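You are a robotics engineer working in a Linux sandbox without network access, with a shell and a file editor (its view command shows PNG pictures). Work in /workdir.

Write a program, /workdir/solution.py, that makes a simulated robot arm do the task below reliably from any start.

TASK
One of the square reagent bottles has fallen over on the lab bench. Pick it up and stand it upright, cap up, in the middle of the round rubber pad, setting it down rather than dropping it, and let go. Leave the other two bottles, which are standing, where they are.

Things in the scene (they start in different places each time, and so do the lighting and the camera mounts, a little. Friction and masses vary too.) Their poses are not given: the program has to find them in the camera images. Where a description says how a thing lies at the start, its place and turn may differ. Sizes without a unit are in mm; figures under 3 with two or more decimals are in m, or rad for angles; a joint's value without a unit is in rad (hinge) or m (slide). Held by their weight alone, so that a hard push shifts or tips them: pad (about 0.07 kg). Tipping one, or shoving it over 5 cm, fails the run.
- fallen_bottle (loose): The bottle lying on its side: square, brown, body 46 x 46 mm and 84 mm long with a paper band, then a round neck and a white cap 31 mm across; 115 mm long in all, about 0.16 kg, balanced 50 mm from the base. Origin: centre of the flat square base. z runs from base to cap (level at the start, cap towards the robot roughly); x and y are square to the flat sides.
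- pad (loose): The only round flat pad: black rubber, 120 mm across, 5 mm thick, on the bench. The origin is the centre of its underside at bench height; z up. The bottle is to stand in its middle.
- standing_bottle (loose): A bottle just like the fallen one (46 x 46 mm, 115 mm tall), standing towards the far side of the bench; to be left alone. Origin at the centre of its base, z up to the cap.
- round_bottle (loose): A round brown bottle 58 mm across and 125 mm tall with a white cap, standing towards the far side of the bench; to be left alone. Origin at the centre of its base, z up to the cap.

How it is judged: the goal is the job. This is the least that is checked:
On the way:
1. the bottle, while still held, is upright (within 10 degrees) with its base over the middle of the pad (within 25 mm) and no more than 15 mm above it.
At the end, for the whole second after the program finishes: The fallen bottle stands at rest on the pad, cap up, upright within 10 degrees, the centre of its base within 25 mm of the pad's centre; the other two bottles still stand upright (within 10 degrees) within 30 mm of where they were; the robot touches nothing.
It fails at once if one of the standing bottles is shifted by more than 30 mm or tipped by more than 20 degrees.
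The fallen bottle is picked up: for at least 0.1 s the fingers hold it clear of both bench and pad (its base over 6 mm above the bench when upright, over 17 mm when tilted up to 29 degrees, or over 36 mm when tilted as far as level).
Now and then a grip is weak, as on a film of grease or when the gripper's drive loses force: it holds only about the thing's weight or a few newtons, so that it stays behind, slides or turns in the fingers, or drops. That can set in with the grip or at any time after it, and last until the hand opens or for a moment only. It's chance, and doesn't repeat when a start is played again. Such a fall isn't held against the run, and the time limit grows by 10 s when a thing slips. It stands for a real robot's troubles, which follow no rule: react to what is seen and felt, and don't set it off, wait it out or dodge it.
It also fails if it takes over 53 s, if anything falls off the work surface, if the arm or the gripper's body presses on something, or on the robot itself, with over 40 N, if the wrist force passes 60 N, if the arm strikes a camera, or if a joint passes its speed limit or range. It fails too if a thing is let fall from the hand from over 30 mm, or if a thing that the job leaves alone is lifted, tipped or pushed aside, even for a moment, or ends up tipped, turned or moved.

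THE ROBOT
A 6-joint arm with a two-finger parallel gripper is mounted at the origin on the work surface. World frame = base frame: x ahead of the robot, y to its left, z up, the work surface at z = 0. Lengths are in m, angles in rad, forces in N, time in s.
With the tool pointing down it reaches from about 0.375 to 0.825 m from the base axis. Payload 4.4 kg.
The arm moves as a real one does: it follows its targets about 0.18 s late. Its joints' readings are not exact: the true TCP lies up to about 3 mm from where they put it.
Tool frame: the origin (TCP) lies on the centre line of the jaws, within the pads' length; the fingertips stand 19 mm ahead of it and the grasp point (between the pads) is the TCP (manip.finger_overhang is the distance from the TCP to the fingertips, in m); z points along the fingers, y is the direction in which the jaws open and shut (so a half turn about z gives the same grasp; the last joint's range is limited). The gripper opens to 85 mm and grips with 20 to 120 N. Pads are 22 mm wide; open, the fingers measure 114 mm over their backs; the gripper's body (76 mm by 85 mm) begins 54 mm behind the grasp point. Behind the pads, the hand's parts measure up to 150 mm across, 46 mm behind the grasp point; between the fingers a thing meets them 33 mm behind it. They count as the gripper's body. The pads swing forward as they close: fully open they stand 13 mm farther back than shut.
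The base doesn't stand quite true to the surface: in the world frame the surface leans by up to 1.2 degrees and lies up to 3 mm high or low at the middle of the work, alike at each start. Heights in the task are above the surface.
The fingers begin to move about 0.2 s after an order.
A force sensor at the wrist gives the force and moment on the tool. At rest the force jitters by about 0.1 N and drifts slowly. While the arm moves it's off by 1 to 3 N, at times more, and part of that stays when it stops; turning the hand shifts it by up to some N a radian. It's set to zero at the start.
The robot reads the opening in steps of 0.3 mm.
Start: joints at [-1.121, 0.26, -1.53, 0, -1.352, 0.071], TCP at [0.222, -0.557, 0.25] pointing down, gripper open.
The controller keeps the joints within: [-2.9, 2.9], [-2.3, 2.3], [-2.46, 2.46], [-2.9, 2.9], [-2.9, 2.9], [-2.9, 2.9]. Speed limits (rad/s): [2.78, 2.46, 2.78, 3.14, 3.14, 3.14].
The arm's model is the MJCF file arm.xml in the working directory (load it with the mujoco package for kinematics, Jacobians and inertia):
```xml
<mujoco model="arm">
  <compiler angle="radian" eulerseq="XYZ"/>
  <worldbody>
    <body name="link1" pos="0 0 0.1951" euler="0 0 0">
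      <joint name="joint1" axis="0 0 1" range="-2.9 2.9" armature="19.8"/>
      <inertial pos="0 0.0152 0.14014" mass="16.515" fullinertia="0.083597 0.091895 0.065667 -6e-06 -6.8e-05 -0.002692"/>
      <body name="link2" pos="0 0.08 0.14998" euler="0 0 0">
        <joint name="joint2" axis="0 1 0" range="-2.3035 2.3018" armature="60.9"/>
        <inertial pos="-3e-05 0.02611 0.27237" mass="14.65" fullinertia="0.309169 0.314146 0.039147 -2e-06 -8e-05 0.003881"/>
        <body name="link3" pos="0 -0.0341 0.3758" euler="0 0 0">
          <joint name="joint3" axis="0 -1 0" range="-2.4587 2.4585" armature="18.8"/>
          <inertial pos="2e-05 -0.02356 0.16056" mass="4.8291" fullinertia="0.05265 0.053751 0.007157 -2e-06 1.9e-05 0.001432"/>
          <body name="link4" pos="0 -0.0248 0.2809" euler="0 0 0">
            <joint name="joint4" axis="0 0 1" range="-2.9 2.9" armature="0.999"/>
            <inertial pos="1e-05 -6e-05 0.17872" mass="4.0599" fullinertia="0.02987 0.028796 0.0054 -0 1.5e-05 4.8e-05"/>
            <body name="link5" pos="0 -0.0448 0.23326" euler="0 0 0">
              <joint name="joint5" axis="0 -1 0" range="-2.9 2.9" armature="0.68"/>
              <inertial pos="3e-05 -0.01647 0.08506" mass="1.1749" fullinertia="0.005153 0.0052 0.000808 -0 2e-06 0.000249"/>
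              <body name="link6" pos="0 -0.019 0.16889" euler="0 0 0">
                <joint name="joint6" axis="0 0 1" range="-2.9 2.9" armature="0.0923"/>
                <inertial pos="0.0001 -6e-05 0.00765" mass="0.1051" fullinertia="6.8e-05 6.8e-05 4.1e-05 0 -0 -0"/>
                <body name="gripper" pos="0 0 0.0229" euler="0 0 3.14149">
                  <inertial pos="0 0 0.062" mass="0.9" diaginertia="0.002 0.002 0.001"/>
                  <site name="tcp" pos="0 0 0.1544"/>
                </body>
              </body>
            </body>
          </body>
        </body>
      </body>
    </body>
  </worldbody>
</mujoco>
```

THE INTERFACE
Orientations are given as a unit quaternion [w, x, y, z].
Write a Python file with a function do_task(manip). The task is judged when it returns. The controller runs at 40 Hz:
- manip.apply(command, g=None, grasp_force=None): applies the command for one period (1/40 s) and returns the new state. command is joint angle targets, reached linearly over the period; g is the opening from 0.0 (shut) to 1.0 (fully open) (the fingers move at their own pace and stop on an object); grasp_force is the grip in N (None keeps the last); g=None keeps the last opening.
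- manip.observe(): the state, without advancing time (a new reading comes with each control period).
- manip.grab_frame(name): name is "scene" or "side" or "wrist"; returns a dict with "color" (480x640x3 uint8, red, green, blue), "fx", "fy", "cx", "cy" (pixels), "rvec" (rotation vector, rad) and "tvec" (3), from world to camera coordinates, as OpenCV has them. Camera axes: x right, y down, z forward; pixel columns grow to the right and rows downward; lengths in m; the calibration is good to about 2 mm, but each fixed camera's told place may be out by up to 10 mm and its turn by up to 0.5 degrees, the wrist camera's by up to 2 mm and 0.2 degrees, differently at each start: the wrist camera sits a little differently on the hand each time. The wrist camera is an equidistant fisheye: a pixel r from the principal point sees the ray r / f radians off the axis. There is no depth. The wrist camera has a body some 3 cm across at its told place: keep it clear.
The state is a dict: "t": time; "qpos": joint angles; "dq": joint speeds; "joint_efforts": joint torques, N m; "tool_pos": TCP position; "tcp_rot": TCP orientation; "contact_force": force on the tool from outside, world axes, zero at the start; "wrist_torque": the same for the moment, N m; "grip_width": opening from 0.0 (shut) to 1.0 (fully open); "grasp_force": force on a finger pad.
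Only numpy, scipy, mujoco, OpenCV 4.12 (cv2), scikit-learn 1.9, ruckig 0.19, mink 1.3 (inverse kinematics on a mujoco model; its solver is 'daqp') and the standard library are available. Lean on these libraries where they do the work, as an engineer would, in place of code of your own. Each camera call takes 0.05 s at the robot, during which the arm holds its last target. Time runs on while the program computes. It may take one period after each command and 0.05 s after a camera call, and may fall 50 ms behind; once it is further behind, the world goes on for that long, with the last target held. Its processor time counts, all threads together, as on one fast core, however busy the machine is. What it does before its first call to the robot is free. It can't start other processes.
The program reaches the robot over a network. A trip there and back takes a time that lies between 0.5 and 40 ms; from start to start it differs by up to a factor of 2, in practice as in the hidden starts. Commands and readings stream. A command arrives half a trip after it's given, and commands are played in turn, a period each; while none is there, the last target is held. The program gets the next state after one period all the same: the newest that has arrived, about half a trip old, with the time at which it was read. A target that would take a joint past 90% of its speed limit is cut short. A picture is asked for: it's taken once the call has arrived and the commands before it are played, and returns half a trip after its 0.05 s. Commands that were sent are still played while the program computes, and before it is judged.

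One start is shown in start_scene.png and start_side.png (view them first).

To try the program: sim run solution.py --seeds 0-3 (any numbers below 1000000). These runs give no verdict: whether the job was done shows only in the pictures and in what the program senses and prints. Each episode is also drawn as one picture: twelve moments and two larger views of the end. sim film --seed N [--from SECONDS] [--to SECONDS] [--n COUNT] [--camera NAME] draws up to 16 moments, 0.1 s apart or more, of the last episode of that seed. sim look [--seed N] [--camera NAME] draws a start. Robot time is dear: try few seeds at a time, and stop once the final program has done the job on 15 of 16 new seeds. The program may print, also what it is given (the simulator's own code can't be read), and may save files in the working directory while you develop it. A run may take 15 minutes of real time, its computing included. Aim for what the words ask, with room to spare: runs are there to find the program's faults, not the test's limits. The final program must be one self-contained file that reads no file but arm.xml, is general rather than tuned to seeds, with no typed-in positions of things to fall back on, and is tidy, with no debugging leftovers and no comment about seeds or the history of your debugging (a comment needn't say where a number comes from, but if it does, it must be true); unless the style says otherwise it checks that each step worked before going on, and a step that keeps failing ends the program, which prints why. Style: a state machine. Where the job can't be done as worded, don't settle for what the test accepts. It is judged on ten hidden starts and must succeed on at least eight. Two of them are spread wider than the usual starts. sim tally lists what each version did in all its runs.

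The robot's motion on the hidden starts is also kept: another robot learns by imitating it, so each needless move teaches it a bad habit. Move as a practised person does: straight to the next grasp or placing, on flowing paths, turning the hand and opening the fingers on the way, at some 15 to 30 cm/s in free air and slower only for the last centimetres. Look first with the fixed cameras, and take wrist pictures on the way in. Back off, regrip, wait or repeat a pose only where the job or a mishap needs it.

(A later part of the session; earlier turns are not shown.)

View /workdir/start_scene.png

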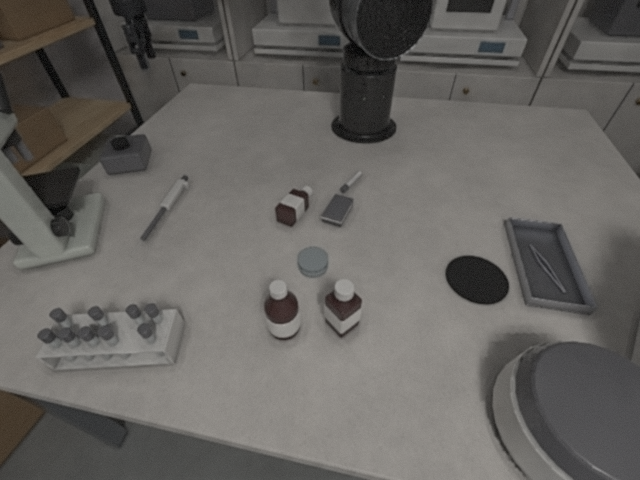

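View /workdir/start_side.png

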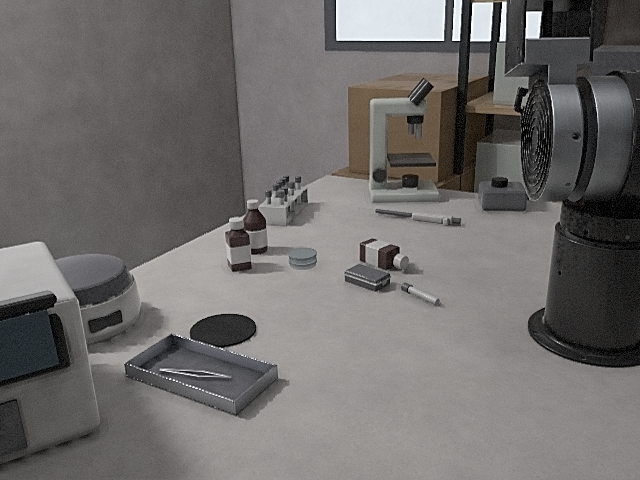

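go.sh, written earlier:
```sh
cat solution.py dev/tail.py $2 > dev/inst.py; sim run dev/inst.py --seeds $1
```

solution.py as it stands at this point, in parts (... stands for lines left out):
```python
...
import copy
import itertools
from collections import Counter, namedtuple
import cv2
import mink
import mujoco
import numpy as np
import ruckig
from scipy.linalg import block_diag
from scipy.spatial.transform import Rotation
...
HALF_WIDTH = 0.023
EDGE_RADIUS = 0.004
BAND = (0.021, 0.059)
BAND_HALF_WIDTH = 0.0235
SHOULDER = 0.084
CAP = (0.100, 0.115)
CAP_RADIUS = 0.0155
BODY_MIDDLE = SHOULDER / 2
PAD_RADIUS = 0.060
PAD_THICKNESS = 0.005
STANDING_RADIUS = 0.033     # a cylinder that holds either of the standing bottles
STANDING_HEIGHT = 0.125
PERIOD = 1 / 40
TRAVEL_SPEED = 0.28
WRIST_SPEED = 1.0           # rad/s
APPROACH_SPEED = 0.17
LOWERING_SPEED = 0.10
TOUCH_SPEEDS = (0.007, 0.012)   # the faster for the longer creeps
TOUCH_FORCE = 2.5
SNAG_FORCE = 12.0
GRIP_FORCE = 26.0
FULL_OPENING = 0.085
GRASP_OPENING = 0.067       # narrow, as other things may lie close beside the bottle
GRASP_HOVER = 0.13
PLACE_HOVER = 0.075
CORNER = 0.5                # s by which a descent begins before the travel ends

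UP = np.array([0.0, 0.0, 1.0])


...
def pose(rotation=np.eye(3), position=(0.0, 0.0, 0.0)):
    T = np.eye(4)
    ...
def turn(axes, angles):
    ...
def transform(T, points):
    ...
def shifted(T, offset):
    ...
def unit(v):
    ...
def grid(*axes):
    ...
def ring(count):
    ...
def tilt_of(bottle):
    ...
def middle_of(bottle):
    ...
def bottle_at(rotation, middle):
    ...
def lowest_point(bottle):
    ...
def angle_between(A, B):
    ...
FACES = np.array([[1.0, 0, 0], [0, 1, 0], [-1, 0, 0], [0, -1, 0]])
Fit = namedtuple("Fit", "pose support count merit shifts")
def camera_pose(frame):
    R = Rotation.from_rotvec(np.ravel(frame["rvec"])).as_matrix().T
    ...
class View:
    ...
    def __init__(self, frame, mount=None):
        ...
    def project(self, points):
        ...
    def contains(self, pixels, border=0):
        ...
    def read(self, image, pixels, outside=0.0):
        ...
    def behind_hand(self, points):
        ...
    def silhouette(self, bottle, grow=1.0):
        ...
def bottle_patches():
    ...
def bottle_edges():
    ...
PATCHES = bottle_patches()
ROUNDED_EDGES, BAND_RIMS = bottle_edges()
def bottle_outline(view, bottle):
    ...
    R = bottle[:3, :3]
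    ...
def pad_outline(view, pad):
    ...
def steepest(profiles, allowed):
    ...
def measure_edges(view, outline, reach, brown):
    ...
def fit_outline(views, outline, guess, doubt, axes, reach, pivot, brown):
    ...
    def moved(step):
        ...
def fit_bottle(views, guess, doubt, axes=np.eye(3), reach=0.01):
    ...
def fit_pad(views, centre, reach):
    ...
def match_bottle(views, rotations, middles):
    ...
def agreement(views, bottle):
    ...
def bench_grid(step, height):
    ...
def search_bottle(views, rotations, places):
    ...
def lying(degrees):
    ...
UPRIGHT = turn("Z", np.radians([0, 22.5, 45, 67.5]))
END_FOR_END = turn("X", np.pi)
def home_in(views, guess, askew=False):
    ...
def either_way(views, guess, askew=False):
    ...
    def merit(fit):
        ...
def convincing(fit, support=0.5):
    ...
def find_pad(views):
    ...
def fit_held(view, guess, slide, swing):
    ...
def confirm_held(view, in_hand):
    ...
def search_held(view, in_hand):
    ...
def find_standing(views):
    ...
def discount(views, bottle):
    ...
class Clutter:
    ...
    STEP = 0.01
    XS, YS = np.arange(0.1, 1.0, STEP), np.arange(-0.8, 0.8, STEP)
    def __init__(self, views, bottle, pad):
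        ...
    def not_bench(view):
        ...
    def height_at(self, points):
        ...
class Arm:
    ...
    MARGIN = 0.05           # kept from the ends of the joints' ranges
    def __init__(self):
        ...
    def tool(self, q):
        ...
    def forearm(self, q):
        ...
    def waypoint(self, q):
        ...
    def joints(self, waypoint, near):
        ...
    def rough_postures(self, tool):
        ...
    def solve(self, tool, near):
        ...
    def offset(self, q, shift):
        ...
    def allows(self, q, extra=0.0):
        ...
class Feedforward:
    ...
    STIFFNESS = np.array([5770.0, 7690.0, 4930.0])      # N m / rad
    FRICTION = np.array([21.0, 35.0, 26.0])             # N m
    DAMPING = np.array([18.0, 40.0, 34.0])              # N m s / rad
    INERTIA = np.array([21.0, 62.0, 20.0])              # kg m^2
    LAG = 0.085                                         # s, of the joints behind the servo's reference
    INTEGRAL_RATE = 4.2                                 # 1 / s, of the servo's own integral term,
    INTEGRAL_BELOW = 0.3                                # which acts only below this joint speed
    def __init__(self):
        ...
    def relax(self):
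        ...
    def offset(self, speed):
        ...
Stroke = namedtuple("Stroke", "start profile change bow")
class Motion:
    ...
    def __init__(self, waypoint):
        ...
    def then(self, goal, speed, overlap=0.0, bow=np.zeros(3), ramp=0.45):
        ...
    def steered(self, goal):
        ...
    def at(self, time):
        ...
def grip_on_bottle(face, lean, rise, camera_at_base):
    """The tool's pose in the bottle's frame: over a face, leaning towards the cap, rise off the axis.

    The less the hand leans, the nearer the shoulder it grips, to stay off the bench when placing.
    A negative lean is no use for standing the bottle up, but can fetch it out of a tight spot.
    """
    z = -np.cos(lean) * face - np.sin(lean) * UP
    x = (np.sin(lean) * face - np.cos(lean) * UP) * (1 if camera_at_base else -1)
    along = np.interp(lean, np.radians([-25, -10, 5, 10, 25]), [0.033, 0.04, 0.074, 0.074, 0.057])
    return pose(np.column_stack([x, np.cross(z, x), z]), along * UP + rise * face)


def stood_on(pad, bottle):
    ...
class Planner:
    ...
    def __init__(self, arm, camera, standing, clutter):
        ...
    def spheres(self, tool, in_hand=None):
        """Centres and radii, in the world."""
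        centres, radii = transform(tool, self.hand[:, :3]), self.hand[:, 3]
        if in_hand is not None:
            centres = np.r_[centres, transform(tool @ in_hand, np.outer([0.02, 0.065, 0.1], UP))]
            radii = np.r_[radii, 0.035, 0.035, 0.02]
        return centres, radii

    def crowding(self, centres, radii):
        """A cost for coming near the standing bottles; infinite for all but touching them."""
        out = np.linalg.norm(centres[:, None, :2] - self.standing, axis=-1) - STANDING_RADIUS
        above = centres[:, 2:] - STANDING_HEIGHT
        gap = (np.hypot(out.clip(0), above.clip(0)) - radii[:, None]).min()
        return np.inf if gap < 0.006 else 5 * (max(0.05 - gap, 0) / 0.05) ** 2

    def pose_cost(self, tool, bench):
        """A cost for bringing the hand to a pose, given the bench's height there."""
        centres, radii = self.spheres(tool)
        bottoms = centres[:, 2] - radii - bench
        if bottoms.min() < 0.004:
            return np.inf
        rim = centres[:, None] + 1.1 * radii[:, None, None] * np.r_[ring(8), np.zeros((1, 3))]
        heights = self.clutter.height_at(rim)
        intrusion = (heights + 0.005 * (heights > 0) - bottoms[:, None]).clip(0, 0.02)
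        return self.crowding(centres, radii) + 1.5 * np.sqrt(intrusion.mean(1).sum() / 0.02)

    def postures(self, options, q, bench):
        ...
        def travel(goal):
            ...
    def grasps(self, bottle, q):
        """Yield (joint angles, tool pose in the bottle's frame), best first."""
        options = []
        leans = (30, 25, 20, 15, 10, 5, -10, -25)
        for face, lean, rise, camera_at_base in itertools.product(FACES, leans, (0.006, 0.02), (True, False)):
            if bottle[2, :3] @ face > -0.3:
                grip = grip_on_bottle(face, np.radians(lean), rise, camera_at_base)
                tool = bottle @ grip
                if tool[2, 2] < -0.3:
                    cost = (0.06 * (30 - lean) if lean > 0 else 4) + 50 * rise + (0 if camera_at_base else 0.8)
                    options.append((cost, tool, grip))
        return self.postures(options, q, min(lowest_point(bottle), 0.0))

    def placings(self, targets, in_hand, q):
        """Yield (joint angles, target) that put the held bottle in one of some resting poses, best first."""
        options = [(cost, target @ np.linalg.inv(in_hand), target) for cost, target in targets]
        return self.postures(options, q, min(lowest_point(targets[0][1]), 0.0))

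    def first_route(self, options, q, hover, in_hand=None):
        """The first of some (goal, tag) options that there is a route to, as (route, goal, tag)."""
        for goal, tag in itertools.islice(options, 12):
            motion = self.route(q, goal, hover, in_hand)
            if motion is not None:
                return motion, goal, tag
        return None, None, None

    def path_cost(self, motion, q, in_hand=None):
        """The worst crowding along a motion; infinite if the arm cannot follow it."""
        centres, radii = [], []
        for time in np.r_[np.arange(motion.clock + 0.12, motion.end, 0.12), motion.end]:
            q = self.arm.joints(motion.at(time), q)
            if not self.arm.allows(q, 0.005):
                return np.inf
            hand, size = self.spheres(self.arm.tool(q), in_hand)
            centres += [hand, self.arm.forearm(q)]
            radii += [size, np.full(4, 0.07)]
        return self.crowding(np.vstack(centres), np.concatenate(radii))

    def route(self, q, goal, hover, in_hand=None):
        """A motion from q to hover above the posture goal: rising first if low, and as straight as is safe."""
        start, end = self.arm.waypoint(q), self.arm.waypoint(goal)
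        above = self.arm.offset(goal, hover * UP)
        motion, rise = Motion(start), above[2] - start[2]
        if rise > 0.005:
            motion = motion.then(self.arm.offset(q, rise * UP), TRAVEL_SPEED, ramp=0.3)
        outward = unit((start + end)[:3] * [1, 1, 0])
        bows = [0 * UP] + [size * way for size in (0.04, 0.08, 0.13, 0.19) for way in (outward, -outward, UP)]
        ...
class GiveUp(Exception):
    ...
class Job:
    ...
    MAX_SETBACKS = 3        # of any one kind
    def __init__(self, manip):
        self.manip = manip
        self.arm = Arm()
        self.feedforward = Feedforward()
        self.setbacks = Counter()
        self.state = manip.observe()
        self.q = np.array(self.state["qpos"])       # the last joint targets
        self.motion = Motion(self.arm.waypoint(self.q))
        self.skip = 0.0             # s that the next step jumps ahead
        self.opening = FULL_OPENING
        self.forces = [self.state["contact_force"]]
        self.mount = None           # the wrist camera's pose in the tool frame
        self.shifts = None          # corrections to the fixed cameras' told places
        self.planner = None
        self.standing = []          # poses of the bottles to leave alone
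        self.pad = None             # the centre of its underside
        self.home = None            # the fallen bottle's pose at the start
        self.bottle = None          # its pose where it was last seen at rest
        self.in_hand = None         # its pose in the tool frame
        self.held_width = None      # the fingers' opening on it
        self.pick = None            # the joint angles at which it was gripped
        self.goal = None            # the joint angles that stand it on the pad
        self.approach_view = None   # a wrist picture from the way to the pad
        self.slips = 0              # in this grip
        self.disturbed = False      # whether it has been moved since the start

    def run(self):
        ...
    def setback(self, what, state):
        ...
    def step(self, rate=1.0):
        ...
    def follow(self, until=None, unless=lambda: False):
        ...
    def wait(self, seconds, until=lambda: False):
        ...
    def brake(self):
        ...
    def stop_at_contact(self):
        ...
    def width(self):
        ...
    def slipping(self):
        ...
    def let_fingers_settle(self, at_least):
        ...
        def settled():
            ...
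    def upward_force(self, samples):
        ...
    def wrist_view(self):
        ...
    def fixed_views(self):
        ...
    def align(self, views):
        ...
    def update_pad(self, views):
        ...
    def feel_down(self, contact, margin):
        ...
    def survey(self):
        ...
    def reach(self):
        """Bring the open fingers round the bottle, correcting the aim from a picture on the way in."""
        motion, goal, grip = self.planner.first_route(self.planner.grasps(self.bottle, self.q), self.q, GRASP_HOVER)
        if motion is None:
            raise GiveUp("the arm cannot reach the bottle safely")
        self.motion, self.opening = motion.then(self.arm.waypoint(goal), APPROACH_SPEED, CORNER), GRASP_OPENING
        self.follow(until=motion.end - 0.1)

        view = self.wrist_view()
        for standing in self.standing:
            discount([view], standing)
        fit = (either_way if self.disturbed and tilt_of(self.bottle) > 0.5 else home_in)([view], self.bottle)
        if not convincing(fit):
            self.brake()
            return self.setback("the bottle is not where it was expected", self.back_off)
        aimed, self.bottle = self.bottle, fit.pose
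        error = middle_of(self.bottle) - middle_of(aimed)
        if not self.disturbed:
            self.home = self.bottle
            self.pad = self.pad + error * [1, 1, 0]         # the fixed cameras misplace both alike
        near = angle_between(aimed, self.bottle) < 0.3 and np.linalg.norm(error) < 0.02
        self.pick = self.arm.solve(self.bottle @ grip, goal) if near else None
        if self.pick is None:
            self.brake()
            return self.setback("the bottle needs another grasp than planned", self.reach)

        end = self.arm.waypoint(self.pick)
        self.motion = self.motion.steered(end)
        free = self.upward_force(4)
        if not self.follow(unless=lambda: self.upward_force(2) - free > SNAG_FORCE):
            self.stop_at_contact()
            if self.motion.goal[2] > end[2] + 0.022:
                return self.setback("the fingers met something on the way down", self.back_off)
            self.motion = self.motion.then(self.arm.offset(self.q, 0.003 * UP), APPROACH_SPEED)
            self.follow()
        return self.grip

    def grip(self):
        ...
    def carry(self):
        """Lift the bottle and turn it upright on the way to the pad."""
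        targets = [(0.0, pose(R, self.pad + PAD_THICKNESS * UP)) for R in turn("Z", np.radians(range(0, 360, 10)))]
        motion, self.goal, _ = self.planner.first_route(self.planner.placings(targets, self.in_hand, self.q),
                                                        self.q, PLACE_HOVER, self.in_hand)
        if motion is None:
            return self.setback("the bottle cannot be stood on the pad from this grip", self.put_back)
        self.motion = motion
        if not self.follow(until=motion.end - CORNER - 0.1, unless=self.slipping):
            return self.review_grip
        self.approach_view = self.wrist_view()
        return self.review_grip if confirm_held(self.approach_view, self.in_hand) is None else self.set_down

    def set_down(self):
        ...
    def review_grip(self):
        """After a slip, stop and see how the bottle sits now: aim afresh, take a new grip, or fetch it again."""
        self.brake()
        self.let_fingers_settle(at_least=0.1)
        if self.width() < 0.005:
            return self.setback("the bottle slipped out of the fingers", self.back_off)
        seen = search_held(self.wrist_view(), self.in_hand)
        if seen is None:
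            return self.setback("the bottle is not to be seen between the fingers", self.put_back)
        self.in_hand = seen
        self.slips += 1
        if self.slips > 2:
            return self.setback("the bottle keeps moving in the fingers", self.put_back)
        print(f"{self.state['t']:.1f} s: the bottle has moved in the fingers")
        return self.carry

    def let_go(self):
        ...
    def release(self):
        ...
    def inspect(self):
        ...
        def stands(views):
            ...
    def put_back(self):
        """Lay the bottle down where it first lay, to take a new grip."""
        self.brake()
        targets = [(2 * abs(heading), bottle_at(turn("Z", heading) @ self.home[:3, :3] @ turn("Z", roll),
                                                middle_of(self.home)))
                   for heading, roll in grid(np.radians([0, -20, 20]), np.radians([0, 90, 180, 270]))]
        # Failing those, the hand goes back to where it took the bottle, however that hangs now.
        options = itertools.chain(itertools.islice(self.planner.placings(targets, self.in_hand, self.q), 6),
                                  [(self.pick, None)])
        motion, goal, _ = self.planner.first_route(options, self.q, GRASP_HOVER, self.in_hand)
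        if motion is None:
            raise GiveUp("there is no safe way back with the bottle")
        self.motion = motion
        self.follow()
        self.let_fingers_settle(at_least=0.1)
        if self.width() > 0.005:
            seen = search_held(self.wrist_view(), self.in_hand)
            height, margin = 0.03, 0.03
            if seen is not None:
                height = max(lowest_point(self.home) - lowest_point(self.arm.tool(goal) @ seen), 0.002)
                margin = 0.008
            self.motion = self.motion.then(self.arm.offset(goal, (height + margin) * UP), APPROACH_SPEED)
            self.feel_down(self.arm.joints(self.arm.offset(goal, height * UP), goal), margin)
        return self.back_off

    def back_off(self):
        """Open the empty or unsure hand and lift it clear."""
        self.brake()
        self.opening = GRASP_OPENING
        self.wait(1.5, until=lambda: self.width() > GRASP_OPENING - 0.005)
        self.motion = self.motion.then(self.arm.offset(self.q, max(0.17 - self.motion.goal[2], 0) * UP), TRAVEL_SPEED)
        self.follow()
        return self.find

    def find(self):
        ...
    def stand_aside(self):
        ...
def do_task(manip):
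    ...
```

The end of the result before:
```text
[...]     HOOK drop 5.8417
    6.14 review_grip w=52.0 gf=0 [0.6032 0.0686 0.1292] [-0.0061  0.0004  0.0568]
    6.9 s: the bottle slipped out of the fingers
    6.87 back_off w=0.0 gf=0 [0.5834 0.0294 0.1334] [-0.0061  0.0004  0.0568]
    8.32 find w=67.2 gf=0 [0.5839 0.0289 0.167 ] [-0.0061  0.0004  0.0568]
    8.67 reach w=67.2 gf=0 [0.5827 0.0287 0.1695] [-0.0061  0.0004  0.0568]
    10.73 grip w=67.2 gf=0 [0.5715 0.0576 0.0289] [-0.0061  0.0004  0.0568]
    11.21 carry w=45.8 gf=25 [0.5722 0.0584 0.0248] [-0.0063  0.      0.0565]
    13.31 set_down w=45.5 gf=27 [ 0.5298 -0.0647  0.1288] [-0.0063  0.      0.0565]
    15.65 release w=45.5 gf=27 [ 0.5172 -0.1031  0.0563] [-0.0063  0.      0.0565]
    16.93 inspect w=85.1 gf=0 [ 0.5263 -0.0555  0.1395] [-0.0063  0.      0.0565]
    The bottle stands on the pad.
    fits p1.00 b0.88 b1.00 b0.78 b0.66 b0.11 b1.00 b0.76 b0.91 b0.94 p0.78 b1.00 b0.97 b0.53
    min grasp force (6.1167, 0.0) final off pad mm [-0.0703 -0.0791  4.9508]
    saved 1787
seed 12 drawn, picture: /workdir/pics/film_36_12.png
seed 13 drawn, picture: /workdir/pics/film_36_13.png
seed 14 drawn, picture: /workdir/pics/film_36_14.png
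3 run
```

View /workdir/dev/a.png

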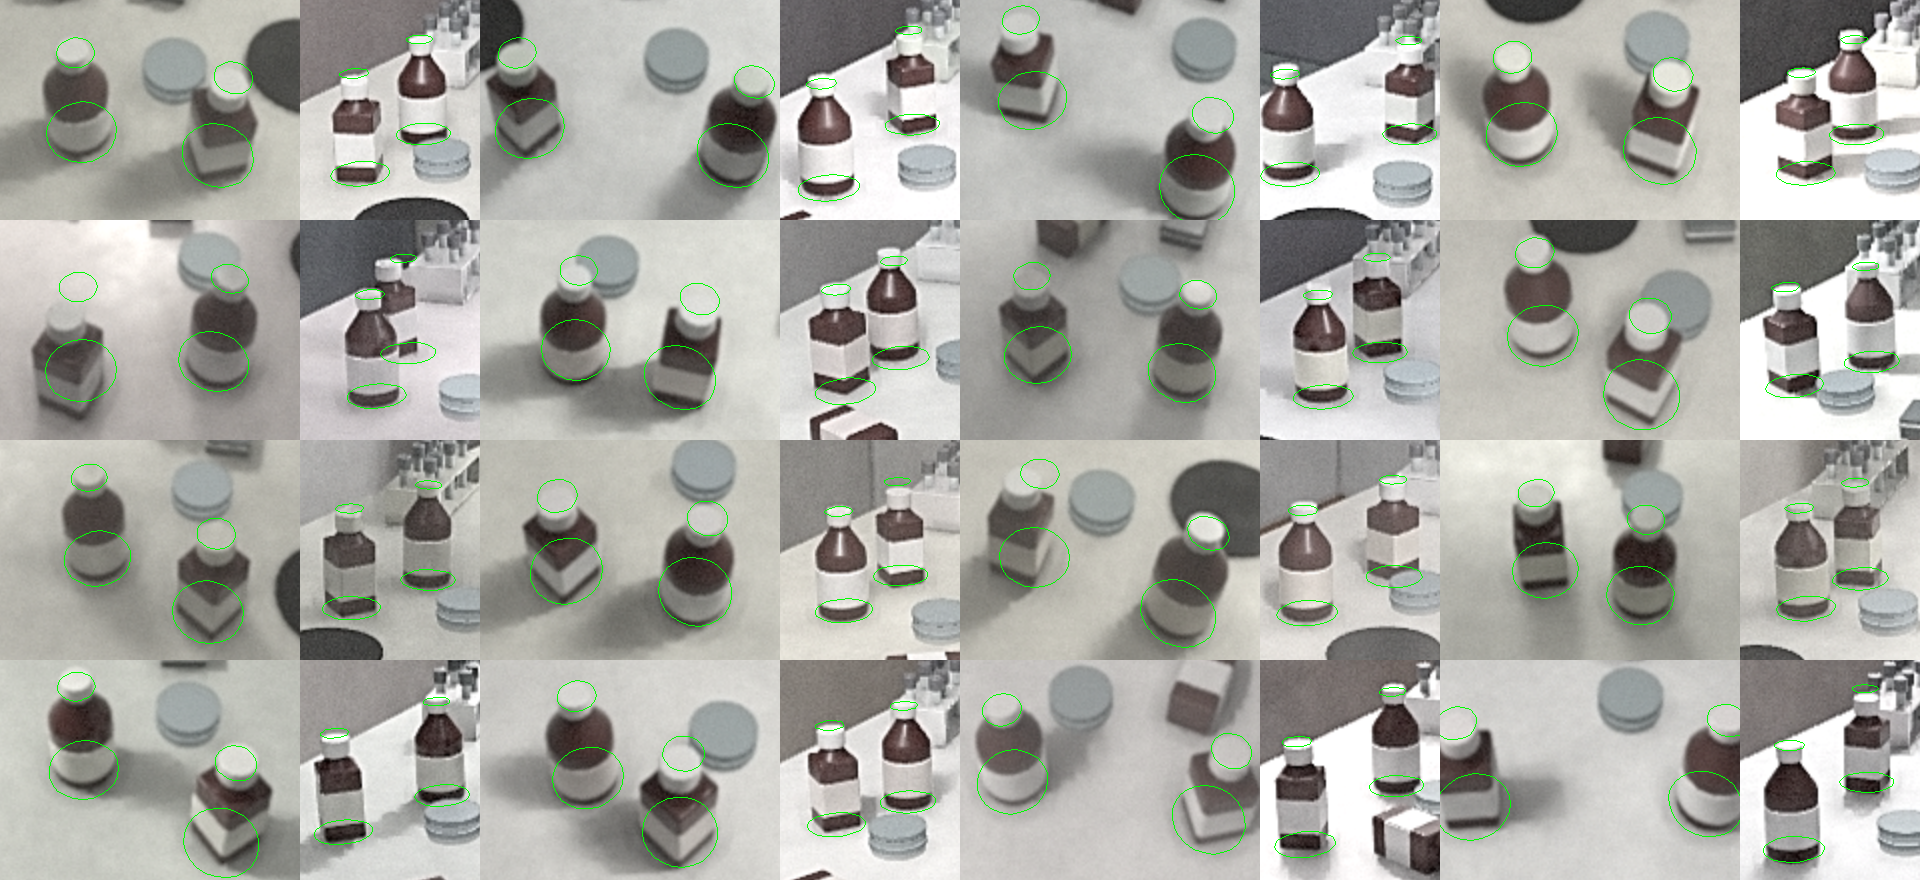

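```bash
cd /workdir; python - <<'E'
exec(open('dev/ed.py').read())
between("    def crowding","    def pose_cost",'''    def gap(self, centres, radii):
        """The least distance from some spheres to the standing bottles."""
        out = np.linalg.norm(centres[:, None, :2] - self.standing, axis=-1) - STANDING_RADIUS
        above = centres[:, 2:] - STANDING_HEIGHT
        return (np.hypot(out.clip(0), above.clip(0)) - radii[:, None]).min()

    @staticmethod
    def crowding(gap, least=0.006):
        """A cost for coming near the standing bottles; infinite for all but touching them."""
        return np.inf if gap < least else 5 * (max(0.05 - gap, 0) / 0.05) ** 2

''')
rep("return self.crowding(centres, radii) + 1.5","return self.crowding(self.gap(centres, radii)) + 1.5")
between("    def path_cost","    def route",'''    def path_cost(self, motion, q, in_hand=None):
        """The crowding along a motion from the posture q; infinite if the arm cannot follow it."""
        def gap_at(posture):
            centres, radii = self.spheres(self.arm.tool(posture), in_hand)
            return self.gap(np.r_[centres, self.arm.forearm(posture)], np.r_[radii, np.full(4, 0.07)])

        least = min(0.006, gap_at(q) - 0.004)           # a tight start may be left
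        cost = 0.0
        for time in np.r_[np.arange(motion.clock + 0.12, motion.end, 0.12), motion.end]:
            q = self.arm.joints(motion.at(time), q)
            if not self.arm.allows(q, 0.005):
                return np.inf
            cost += 0.25 * self.crowding(gap_at(q), least)
        return cost

''')
rep('''        self.wait(1.5, until=lambda: self.width() > GRASP_OPENING - 0.005)
''','''        if self.width() > SHUT:
            self.wait(1.5, until=lambda: self.width() > GRASP_OPENING - 0.005)
''')
rep("if self.width() < 0.005:","if self.width() <= SHUT:")
rep("if self.width() > 0.005:","if self.width() > SHUT:")
rep("GRASP_HOVER =","SHUT = 0.005                # an opening that holds nothing\nGRASP_HOVER =")
save()
E
cat > dev/mc.py <<'E'
import pickle,time
exec(open('solution.py').read())
np.set_printoptions(precision=2,suppress=True,linewidth=190)
from multiprocessing import Pool
q0=np.array([-1.121,.26,-1.53,0,-1.352,.071]);A=Arm()
class NoClutter:
    def height_at(s,p): return np.zeros(p.shape[:-1])
def one(seed):
    r=np.random.default_rng(seed)
    while 1:
        b=np.array([r.uniform(.39,.67),r.uniform(-.33,.33),.021]);h=r.uniform(-55,55) if seed<1000 else r.uniform(-180,180)
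        pad=np.array([r.uniform(.43,.72),r.uniform(-.32,.32),-.002]);st=np.c_[r.uniform(.68,.79,2),r.uniform(-.15,.15,2)]
        if np.linalg.norm(b-pad)>.16 and np.linalg.norm(st-b[:2],axis=1).min()>.125 and np.linalg.norm(st-pad[:2],axis=1).min()>.11 and np.linalg.norm(st[0]-st[1])>.09: break
    P=Planner(A,np.array([.0666,.007,-.1232]),st,NoClutter());B=bottle_at(lying([180+h])[0],b);t=time.process_time()
    m,g,grip=P.first_route(P.grasps(B,q0),q0,GRASP_HOVER)
    if m is None: return seed,'nograsp',b,h,pad,st
    t1=time.process_time();ih=np.linalg.inv(grip);lean=round(np.degrees(np.arcsin(-grip[2,2])))
    m2,p,_=P.first_route(P.placings([(0,pose(R,pad+.005*UP)) for R in turn('Z',np.radians(range(0,360,10)))],ih,g),g,PLACE_HOVER,ih)
    if m2 is None: return seed,'noplace',b,h,pad,lean,g
    T=A.tool(p);c,rr=P.spheres(T)
    return seed,'ok',lean,(grip[2,0]<0),P.gap(c,rr),(c[:,2]-rr).min()+.002,m.end,m2.end,t1-t,time.process_time()-t1,np.linalg.norm(m2.strokes[-1].bow),p[4]>0
for rng in (range(300),range(1000,1200)):
    R=Pool(4).map(one,rng);print(Counter(x[1] for x in R))
    for x in [x for x in R if x[1]!='ok'][:10]: print(x)
    K=np.array([x[2:] for x in R if x[1]=='ok'],float);print(Counter(K[:,0].tolist()),K[:,1].mean(),K[:,-1].mean());print(np.percentile(K*[1,1,1000,1000,1,1,1,1,100,1],[0,5,50,95,100],axis=0))
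E
OMP_NUM_THREADS=1 python dev/mc.py; sim film --seed 12 --from 7 --to 13 --camera side
```

```text
Counter({'ok': 270, 'noplace': 30})
(11, 'noplace', array([ 0.43, -0.  ,  0.02]), 11.164819338569316, array([ 0.44, -0.23, -0.  ]), 5, array([ 0.08, -0.04, -2.35,  0.01, -0.74, -0.12]))
(17, 'noplace', array([ 0.39, -0.21,  0.02]), -36.85855651209647, array([ 0.56,  0.04, -0.  ]), 5, array([-0.36,  0.01, -2.31, -0.04, -0.74,  0.31]))
(29, 'noplace', array([0.4 , 0.  , 0.02]), 2.115743259268271, array([ 0.51, -0.24, -0.  ]), -25, array([ 0.09,  0.47, -1.81,  0.03, -1.29,  0.04]))
(53, 'noplace', array([0.39, 0.14, 0.02]), -18.57600897339053, array([ 0.7 , -0.25, -0.  ]), 5, array([ 0.57, -0.02, -2.35, -0.1 , -0.76,  0.97]))
(60, 'noplace', array([0.41, 0.  , 0.02]), -50.734764118379395, array([ 0.57,  0.31, -0.  ]), 5, array([ 0.24, -0.01, -2.34, -0.11, -0.78,  1.21]))
(64, 'noplace', array([ 0.4 , -0.05,  0.02]), 6.116642175330917, array([ 0.63, -0.29, -0.  ]), -25, array([ 0.01,  0.46, -1.84, -0.04, -1.28, -0.08]))
(82, 'noplace', array([0.43, 0.01, 0.02]), -15.449960583237385, array([ 0.68, -0.27, -0.  ]), 5, array([ 0.19, -0.02, -2.35, -0.06, -0.74,  0.5 ]))
(85, 'noplace', array([ 0.4 , -0.02,  0.02]), -4.0803962326641425, array([ 0.57,  0.24, -0.  ]), -25, array([ 0.02,  0.47, -1.82,  0.04, -1.29,  0.07]))
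(88, 'noplace', array([ 0.41, -0.09,  0.02]), 19.440388411721358, array([ 0.61, -0.19, -0.  ]), 5, array([-0.19, -0.04, -2.35,  0.06, -0.76, -0.57]))
(93, 'noplace', array([ 0.43, -0.06,  0.02]), -36.27255487932403, array([ 0.63,  0.18, -0.  ]), 5, array([ 0.04,  0.01, -2.32, -0.08, -0.75,  0.73]))
Counter({30.0: 158, 25.0: 52, 15.0: 24, 10.0: 20, 20.0: 16}) 1.0 0.0
[[ 10.     1.    31.43  13.69   1.81   1.99   0.03   0.03   0.     0.  ]
 [ 10.     1.    46.87  13.76   2.08   2.31   0.04   0.03   0.     0.  ]
 [ 30.     1.   131.86  44.86   2.93   2.99   0.06   0.05   0.     0.  ]
 [ 30.     1.   238.8   44.91   4.01   3.76   0.08   0.14   8.     0.  ]
 [ 30.     1.   341.46  44.92   4.17   4.09   0.23   0.28  13.     0.  ]]
Counter({'ok': 195, 'noplace': 5})
(1041, 'noplace', array([0.56, 0.07, 0.02]), 168.0207915340252, array([ 0.62,  0.31, -0.  ]), 5, array([ 0.16,  0.55, -1.62,  0.04, -1.05, -2.8 ]))
(1047, 'noplace', array([ 0.57, -0.1 ,  0.02]), -135.6799332636104, array([ 0.46,  0.24, -0.  ]), 5, array([-0.02,  0.55, -1.64, -0.07, -1.01,  2.39]))
(1068, 'noplace', array([0.6 , 0.26, 0.02]), 131.87212492894122, array([ 0.58,  0.03, -0.  ]), 5, array([ 0.38,  0.68, -1.42,  0.09, -1.07, -1.97]))
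(1119, 'noplace', array([0.59, 0.17, 0.02]), 147.12808779921085, array([ 0.46,  0.27, -0.  ]), 5, array([ 0.27,  0.63, -1.5 ,  0.07, -1.07, -2.33]))
(1128, 'noplace', array([ 0.39, -0.15,  0.02]), -21.085122080710306, array([ 0.58, -0.04, -0.  ]), 5, array([-0.25, -0.09, -2.37, -0.01, -0.78,  0.13]))
Counter({30.0: 162, 25.0: 17, 15.0: 7, 10.0: 5, 20.0: 3, 5.0: 1}) 0.8 0.0
[[  5.     0.    35.19  13.71   1.87   2.11   0.04   0.03   0.     0.  ]
 [ 15.     0.    44.1   19.86   2.11   2.5    0.04   0.03   0.     0.  ]
 [ 30.     1.    87.1   44.91   3.17   3.32   0.05   0.05   0.     0.  ]
 [ 30.     1.   216.6   48.     4.06   4.3    0.09   0.16   8.     0.  ]
 [ 30.     1.   299.99  54.29   4.15   4.86   0.34   0.42  13.     0.  ]]
picture: /workdir/pics/part_0_12.png
```

View /workdir/pics/part_0_12.png

```bash
cd /workdir; python - <<'E'
exec(open('dev/ed.py').read())
rep("leans = (30, 25, 20, 15, 10, 5, -10, -25)","leans = (30, 25, 20, 15, 10, 0, -10, -25)")
rep("np.radians([-25, -10, 5, 10, 25])","np.radians([-25, -10, 0, 10, 25])")
rep('''                    cost = (0.06 * (30 - lean) if lean > 0 else 4) + 50 * rise + (0 if camera_at_base else 0.8)
''','''                    direct = lean >= (10 if camera_at_base else 0)      # or else it takes a second grip
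                    cost = (0.06 * (30 - lean) if direct else 5) + 50 * rise + (0 if camera_at_base else 0.8)
''')
between('''        """Lay the bottle down where it first lay''',"        # Failing those",'''        """Lay the bottle down to take a new grip: on the pad or where it first lay, cap towards the robot."""
        self.brake()
        inward = np.degrees(np.arctan2(-self.pad[1], -self.pad[0]))
        on_pad = self.pad + (PAD_THICKNESS + HALF_WIDTH) * UP
        spots = [self.home] + [bottle_at(R, on_pad) for R in lying(inward + np.array([-50, -25, 0, 25, 50]))]
        # Close to the robot the hand cannot lean towards the cap.
        targets = [(40 * max(0.5 - np.linalg.norm(middle_of(spot)), 0), spot @ pose(roll))
                   for spot in spots for roll in turn("Z", np.radians([0, 90, 180, 270]))]
''')
rep("[(self.pick, None)])","[(self.pick, self.bottle)])")
rep("motion, goal, _ = self.planner.first_route(options, self.q, GRASP_HOVER, self.in_hand)","motion, goal, target = self.planner.first_route(options, self.q, GRASP_HOVER, self.in_hand)")
rep("max(lowest_point(self.home) - ","max(lowest_point(target) - ")
rep('''        return self.postures(options, q, min(lowest_point(targets[0][1]), 0.0))''','''        return self.postures(options, q, bench)''')
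rep("def placings(self, targets, in_hand, q):","def placings(self, targets, in_hand, q, bench):")
rep('''        motion, self.goal, _ = self.planner.first_route(self.planner.placings(targets, self.in_hand, self.q),
                                                        self.q, PLACE_HOVER, self.in_hand)
''','''        options = self.planner.placings(targets, self.in_hand, self.q, self.pad[2])
        motion, self.goal, _ = self.planner.first_route(options, self.q, PLACE_HOVER, self.in_hand)
''')
rep('''        options = itertools.chain(itertools.islice(self.planner.placings(targets, self.in_hand, self.q), 6),
                                  [(self.pick, self.bottle)])
''','''        options = self.planner.placings(targets, self.in_hand, self.q, self.pad[2])
        options = itertools.chain(itertools.islice(options, 6), [self.pick])
''')
rep('''        self.pick = self.arm.solve(self.bottle @ grip, goal) if near else None
        if self.pick is None:
''','''        goal = self.arm.solve(self.bottle @ grip, goal) if near else None
        if goal is None:
''')
rep("        end = self.arm.waypoint(self.pick)\n","        self.pick, end = (goal, self.bottle), self.arm.waypoint(goal)\n")
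rep("# the joint angles at which it was gripped","# the joint angles and its pose when it was gripped")
save()
t=open('dev/mc.py').read().replace("ih,g),g,PLACE","ih,g,pad[2]),g,PLACE")
t=t.replace("    if m2 is None: return seed,'noplace',b,h,pad,lean,g\n","""    if m2 is None:
        inward=np.degrees(np.arctan2(-pad[1],-pad[0]));spots=[B]+[bottle_at(R,pad+.028*UP) for R in lying(inward+np.array([-50,-25,0,25,50]))]
        tg=[(40*max(.5-np.linalg.norm(middle_of(s)),0),s@pose(ro)) for s in spots for ro in turn('Z',np.radians([0,90,180,270]))]
        m3,g3,B2=P.first_route(P.placings(tg,ih,g,pad[2]),g,GRASP_HOVER,ih)
        if m3 is None: return seed,'noput',b,h,pad,lean,g
        m,g,grip=P.first_route(P.grasps(B2,g3),g3,GRASP_HOVER);ih=np.linalg.inv(grip)
        m2,p,_=P.first_route(P.placings([(0,pose(R,pad+.005*UP)) for R in turn('Z',np.radians(range(0,360,10)))],ih,g,pad[2]),g,PLACE_HOVER,ih)
        return seed,'noplace' if m2 is None else 'twostep',b,h,pad,lean,g
""").replace("x[1]!='ok'][:10]","x[1] not in('ok','twostep')][:10]")
open('dev/mc.py','w').write(t)
E
OMP_NUM_THREADS=1 python dev/mc.py
cat > dev/hook2.py <<'E'
def make_hook(job,rec):
    f=job.inspect;n=[0]
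    def inspect():
        n[0]+=1
        return job.find if n[0]==1 else Job.inspect(job)
    job.inspect=inspect
E
sh dev/go.sh 10 dev/hook1.py;sh dev/go.sh 15 dev/hook2.py
```

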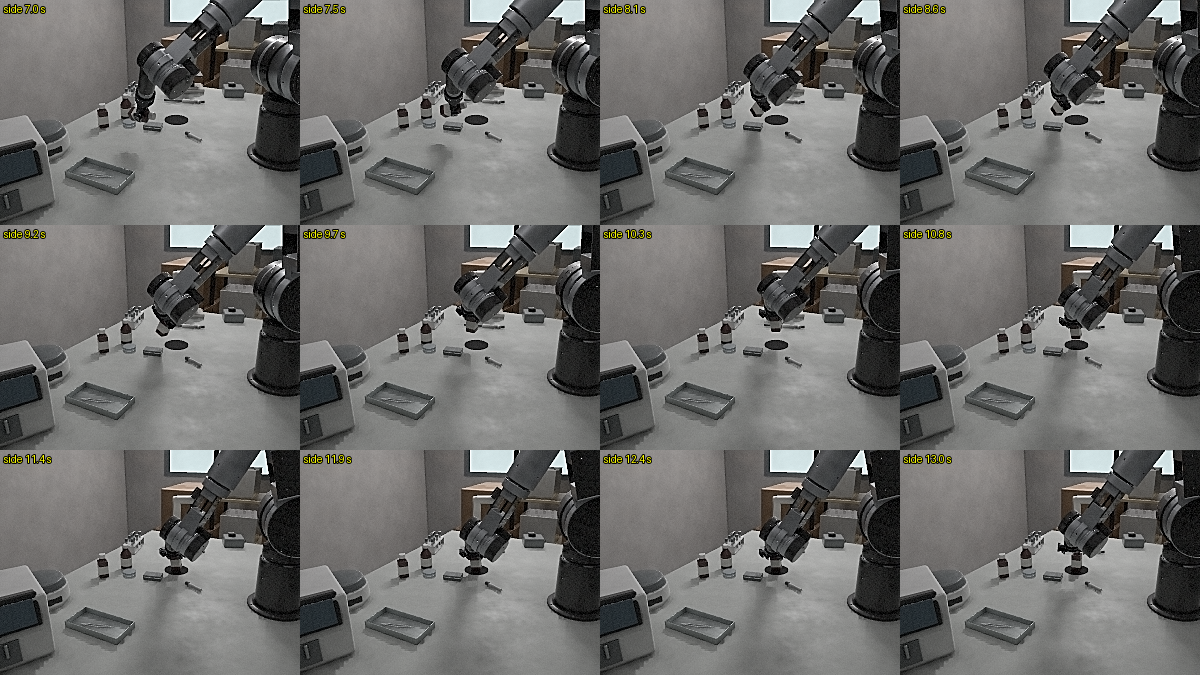

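```text
Counter({'ok': 287, 'twostep': 13})
Counter({30.0: 158, 25.0: 52, 15.0: 24, 10.0: 22, 20.0: 16, 0.0: 15}) 0.9477351916376306 0.003484320557491289
[[  0.     0.    31.43   8.95   1.81   1.99   0.03   0.03   0.     0.  ]
 [  3.     0.3   46.85  10.41   2.08   2.32   0.04   0.03   0.     0.  ]
 [ 30.     1.   129.79  44.85   2.97   2.99   0.05   0.04   0.     0.  ]
 [ 30.     1.   244.53  44.91   4.01   3.75   0.08   0.13   8.     0.  ]
 [ 30.     1.   341.46  44.92   4.17   4.09   0.25   0.27  13.     1.  ]]
Counter({'ok': 199, 'noplace': 1})
(1128, 'noplace', array([ 0.39, -0.15,  0.02]), -21.085122080710306, array([ 0.58, -0.04, -0.  ]), -25, array([-0.3 ,  0.51, -1.76,  0.03, -1.31,  0.06]))
Counter({30.0: 162, 25.0: 17, 15.0: 9, 10.0: 6, 20.0: 3, 0.0: 2}) 0.7939698492462312 0.0
[[  0.     0.    35.19   8.98   1.87   2.11   0.04   0.03   0.     0.  ]
 [ 15.     0.    43.41  19.81   2.12   2.5    0.04   0.03   0.     0.  ]
 [ 30.     1.    86.33  44.91   3.18   3.31   0.05   0.04   0.     0.  ]
 [ 30.     1.   218.51  48.     4.06   4.3    0.08   0.16   8.     0.  ]
 [ 30.     1.   299.99  54.29   4.15   4.86   0.28   0.35  13.     0.  ]]
seed 10: ran (31.71 s, 0.32 s of it while the program computed)
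  peaks (forces smoothed over 0.04 s; joint_speed as a share of its limit): {'wrist_N': 32.75, 'joint_speed': 0.36}
  printed:
    0.00 survey w=85.1 gf=0 [ 0.2218 -0.5572  0.2497] 
    0.23 reach w=85.1 gf=0 [ 0.2218 -0.5572  0.2497] 
    3.52 grip w=67.2 gf=0 [ 0.5946 -0.2855  0.0254] 
    4.00 carry w=45.5 gf=26 [ 0.5947 -0.2857  0.0228] [-0.0071  0.0009  0.0563]
    HOOK drop 5.775
    6.05 review_grip w=51.3 gf=1 [ 0.5683 -0.0207  0.1308] [-0.0071  0.0009  0.0563]
    6.8 s: the bottle slipped out of the fingers
    6.78 back_off w=0.0 gf=0 [0.5828 0.0514 0.1337] [-0.0071  0.0009  0.0563]
    7.55 find w=67.2 gf=0 [0.5833 0.0521 0.1678] [-0.0071  0.0009  0.0563]
    7.91 reach w=67.2 gf=0 [0.5826 0.0519 0.17  ] [-0.0071  0.0009  0.0563]
    11.61 grip w=67.2 gf=0 [0.6423 0.0749 0.0302] [-0.0071  0.0009  0.0563]
    12.06 carry w=48.9 gf=25 [0.6437 0.0755 0.0289] [-0.0065 -0.0002  0.0332]
    12.1 s: the bottle cannot be stood on the pad from this grip
    12.06 put_back w=48.9 gf=25 [0.6437 0.0755 0.0289] [-0.0065 -0.0002  0.0332]
    20.03 back_off w=48.9 gf=25 [ 0.6178 -0.2833  0.0922] [-0.0065 -0.0002  0.0332]
    21.33 find w=67.2 gf=0 [ 0.6188 -0.2827  0.1658] [-0.0065 -0.0002  0.0332]
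    21.64 reach w=67.2 gf=0 [ 0.6178 -0.2823  0.1689] [-0.0065 -0.0002  0.0332]
    24.12 grip w=67.2 gf=0 [ 0.5866 -0.2983  0.024 ] [-0.0065 -0.0002  0.0332]
    24.60 carry w=45.5 gf=26 [ 0.5873 -0.2986  0.0215] [-0.0064  0.0003  0.0681]
    26.73 set_down w=45.5 gf=27 [0.607  0.0468 0.1419] [-0.0064  0.0003  0.0681]
    28.99 release w=45.5 gf=30 [0.6177 0.1442 0.0721] [-0.0064  0.0003  0.0681]
    30.29 inspect w=85.1 gf=0 [0.5996 0.093  0.1564] [-0.0064  0.0003  0.0681]
    The bottle stands on the pad.
    fits p0.93 b0.91 b0.88 b0.62 b0.46 b0.10 b0.71 b0.51 b0.59 b0.50 b0.31 b0.25 b0.07 b0.10
    min grasp force (6.025, 0.15602965839207172) final off pad mm [ 0.754  -0.2065  5.5101]
    saved 2153
seed 10 drawn, picture: /workdir/pics/film_37_10.png
1 run
seed 15: ran (18.81 s, 0.11 s of it while the program computed)
  peaks (forces smoothed over 0.04 s; joint_speed as a share of its limit): {'wrist_N': 38.02, 'joint_speed': 0.34}
  printed:
    0.00 survey w=85.1 gf=0 [ 0.2218 -0.5572  0.2497] 
    0.30 reach w=85.1 gf=0 [ 0.2218 -0.5572  0.2497] 
    3.52 grip w=67.2 gf=0 [ 0.5243 -0.2371  0.0238] 
    3.99 carry w=45.5 gf=26 [ 0.5256 -0.2373  0.0228] [-0.0069  0.0008  0.0561]
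    6.47 set_down w=45.5 gf=32 [0.5049 0.1593 0.1286] [-0.0069  0.0008  0.0561]
    8.93 release w=45.5 gf=34 [0.4999 0.2389 0.0584] [-0.0069  0.0008  0.0561]
    10.20 inspect w=85.1 gf=0 [0.4927 0.1916 0.1411] [-0.0069  0.0008  0.0561]
    10.20 find w=85.1 gf=0 [0.4927 0.1916 0.1411] [-0.0069  0.0008  0.0561]
    10.48 reach w=85.1 gf=0 [0.4901 0.1882 0.1464] [-0.0069  0.0008  0.0561]
    12.57 grip w=67.2 gf=0 [0.5039 0.2447 0.0636] [-0.0069  0.0008  0.0561]
    13.04 carry w=45.5 gf=29 [0.5033 0.2448 0.0592] [ 0.0008 -0.0065  0.0576]
    13.66 set_down w=45.5 gf=28 [0.5055 0.2454 0.0993] [ 0.0008 -0.0065  0.0576]
    16.11 release w=45.5 gf=31 [0.5014 0.2438 0.0592] [ 0.0008 -0.0065  0.0576]
    17.38 inspect w=85.1 gf=0 [0.4941 0.1967 0.1419] [ 0.0008 -0.0065  0.0576]
    The bottle stands on the pad.
    fits p0.99 b0.91 b0.95 b0.94 b0.94 p0.63 b1.00 b1.00 b0.94 b0.97 b0.15 b0.16 b0.77 b0.83
    min grasp force (4.8167, 9.65680181980133) final off pad mm [ 0.1424 -0.3117  4.299 ]
    saved 1441
seed 15 drawn, picture: /workdir/pics/film_38_15.png
1 run
```

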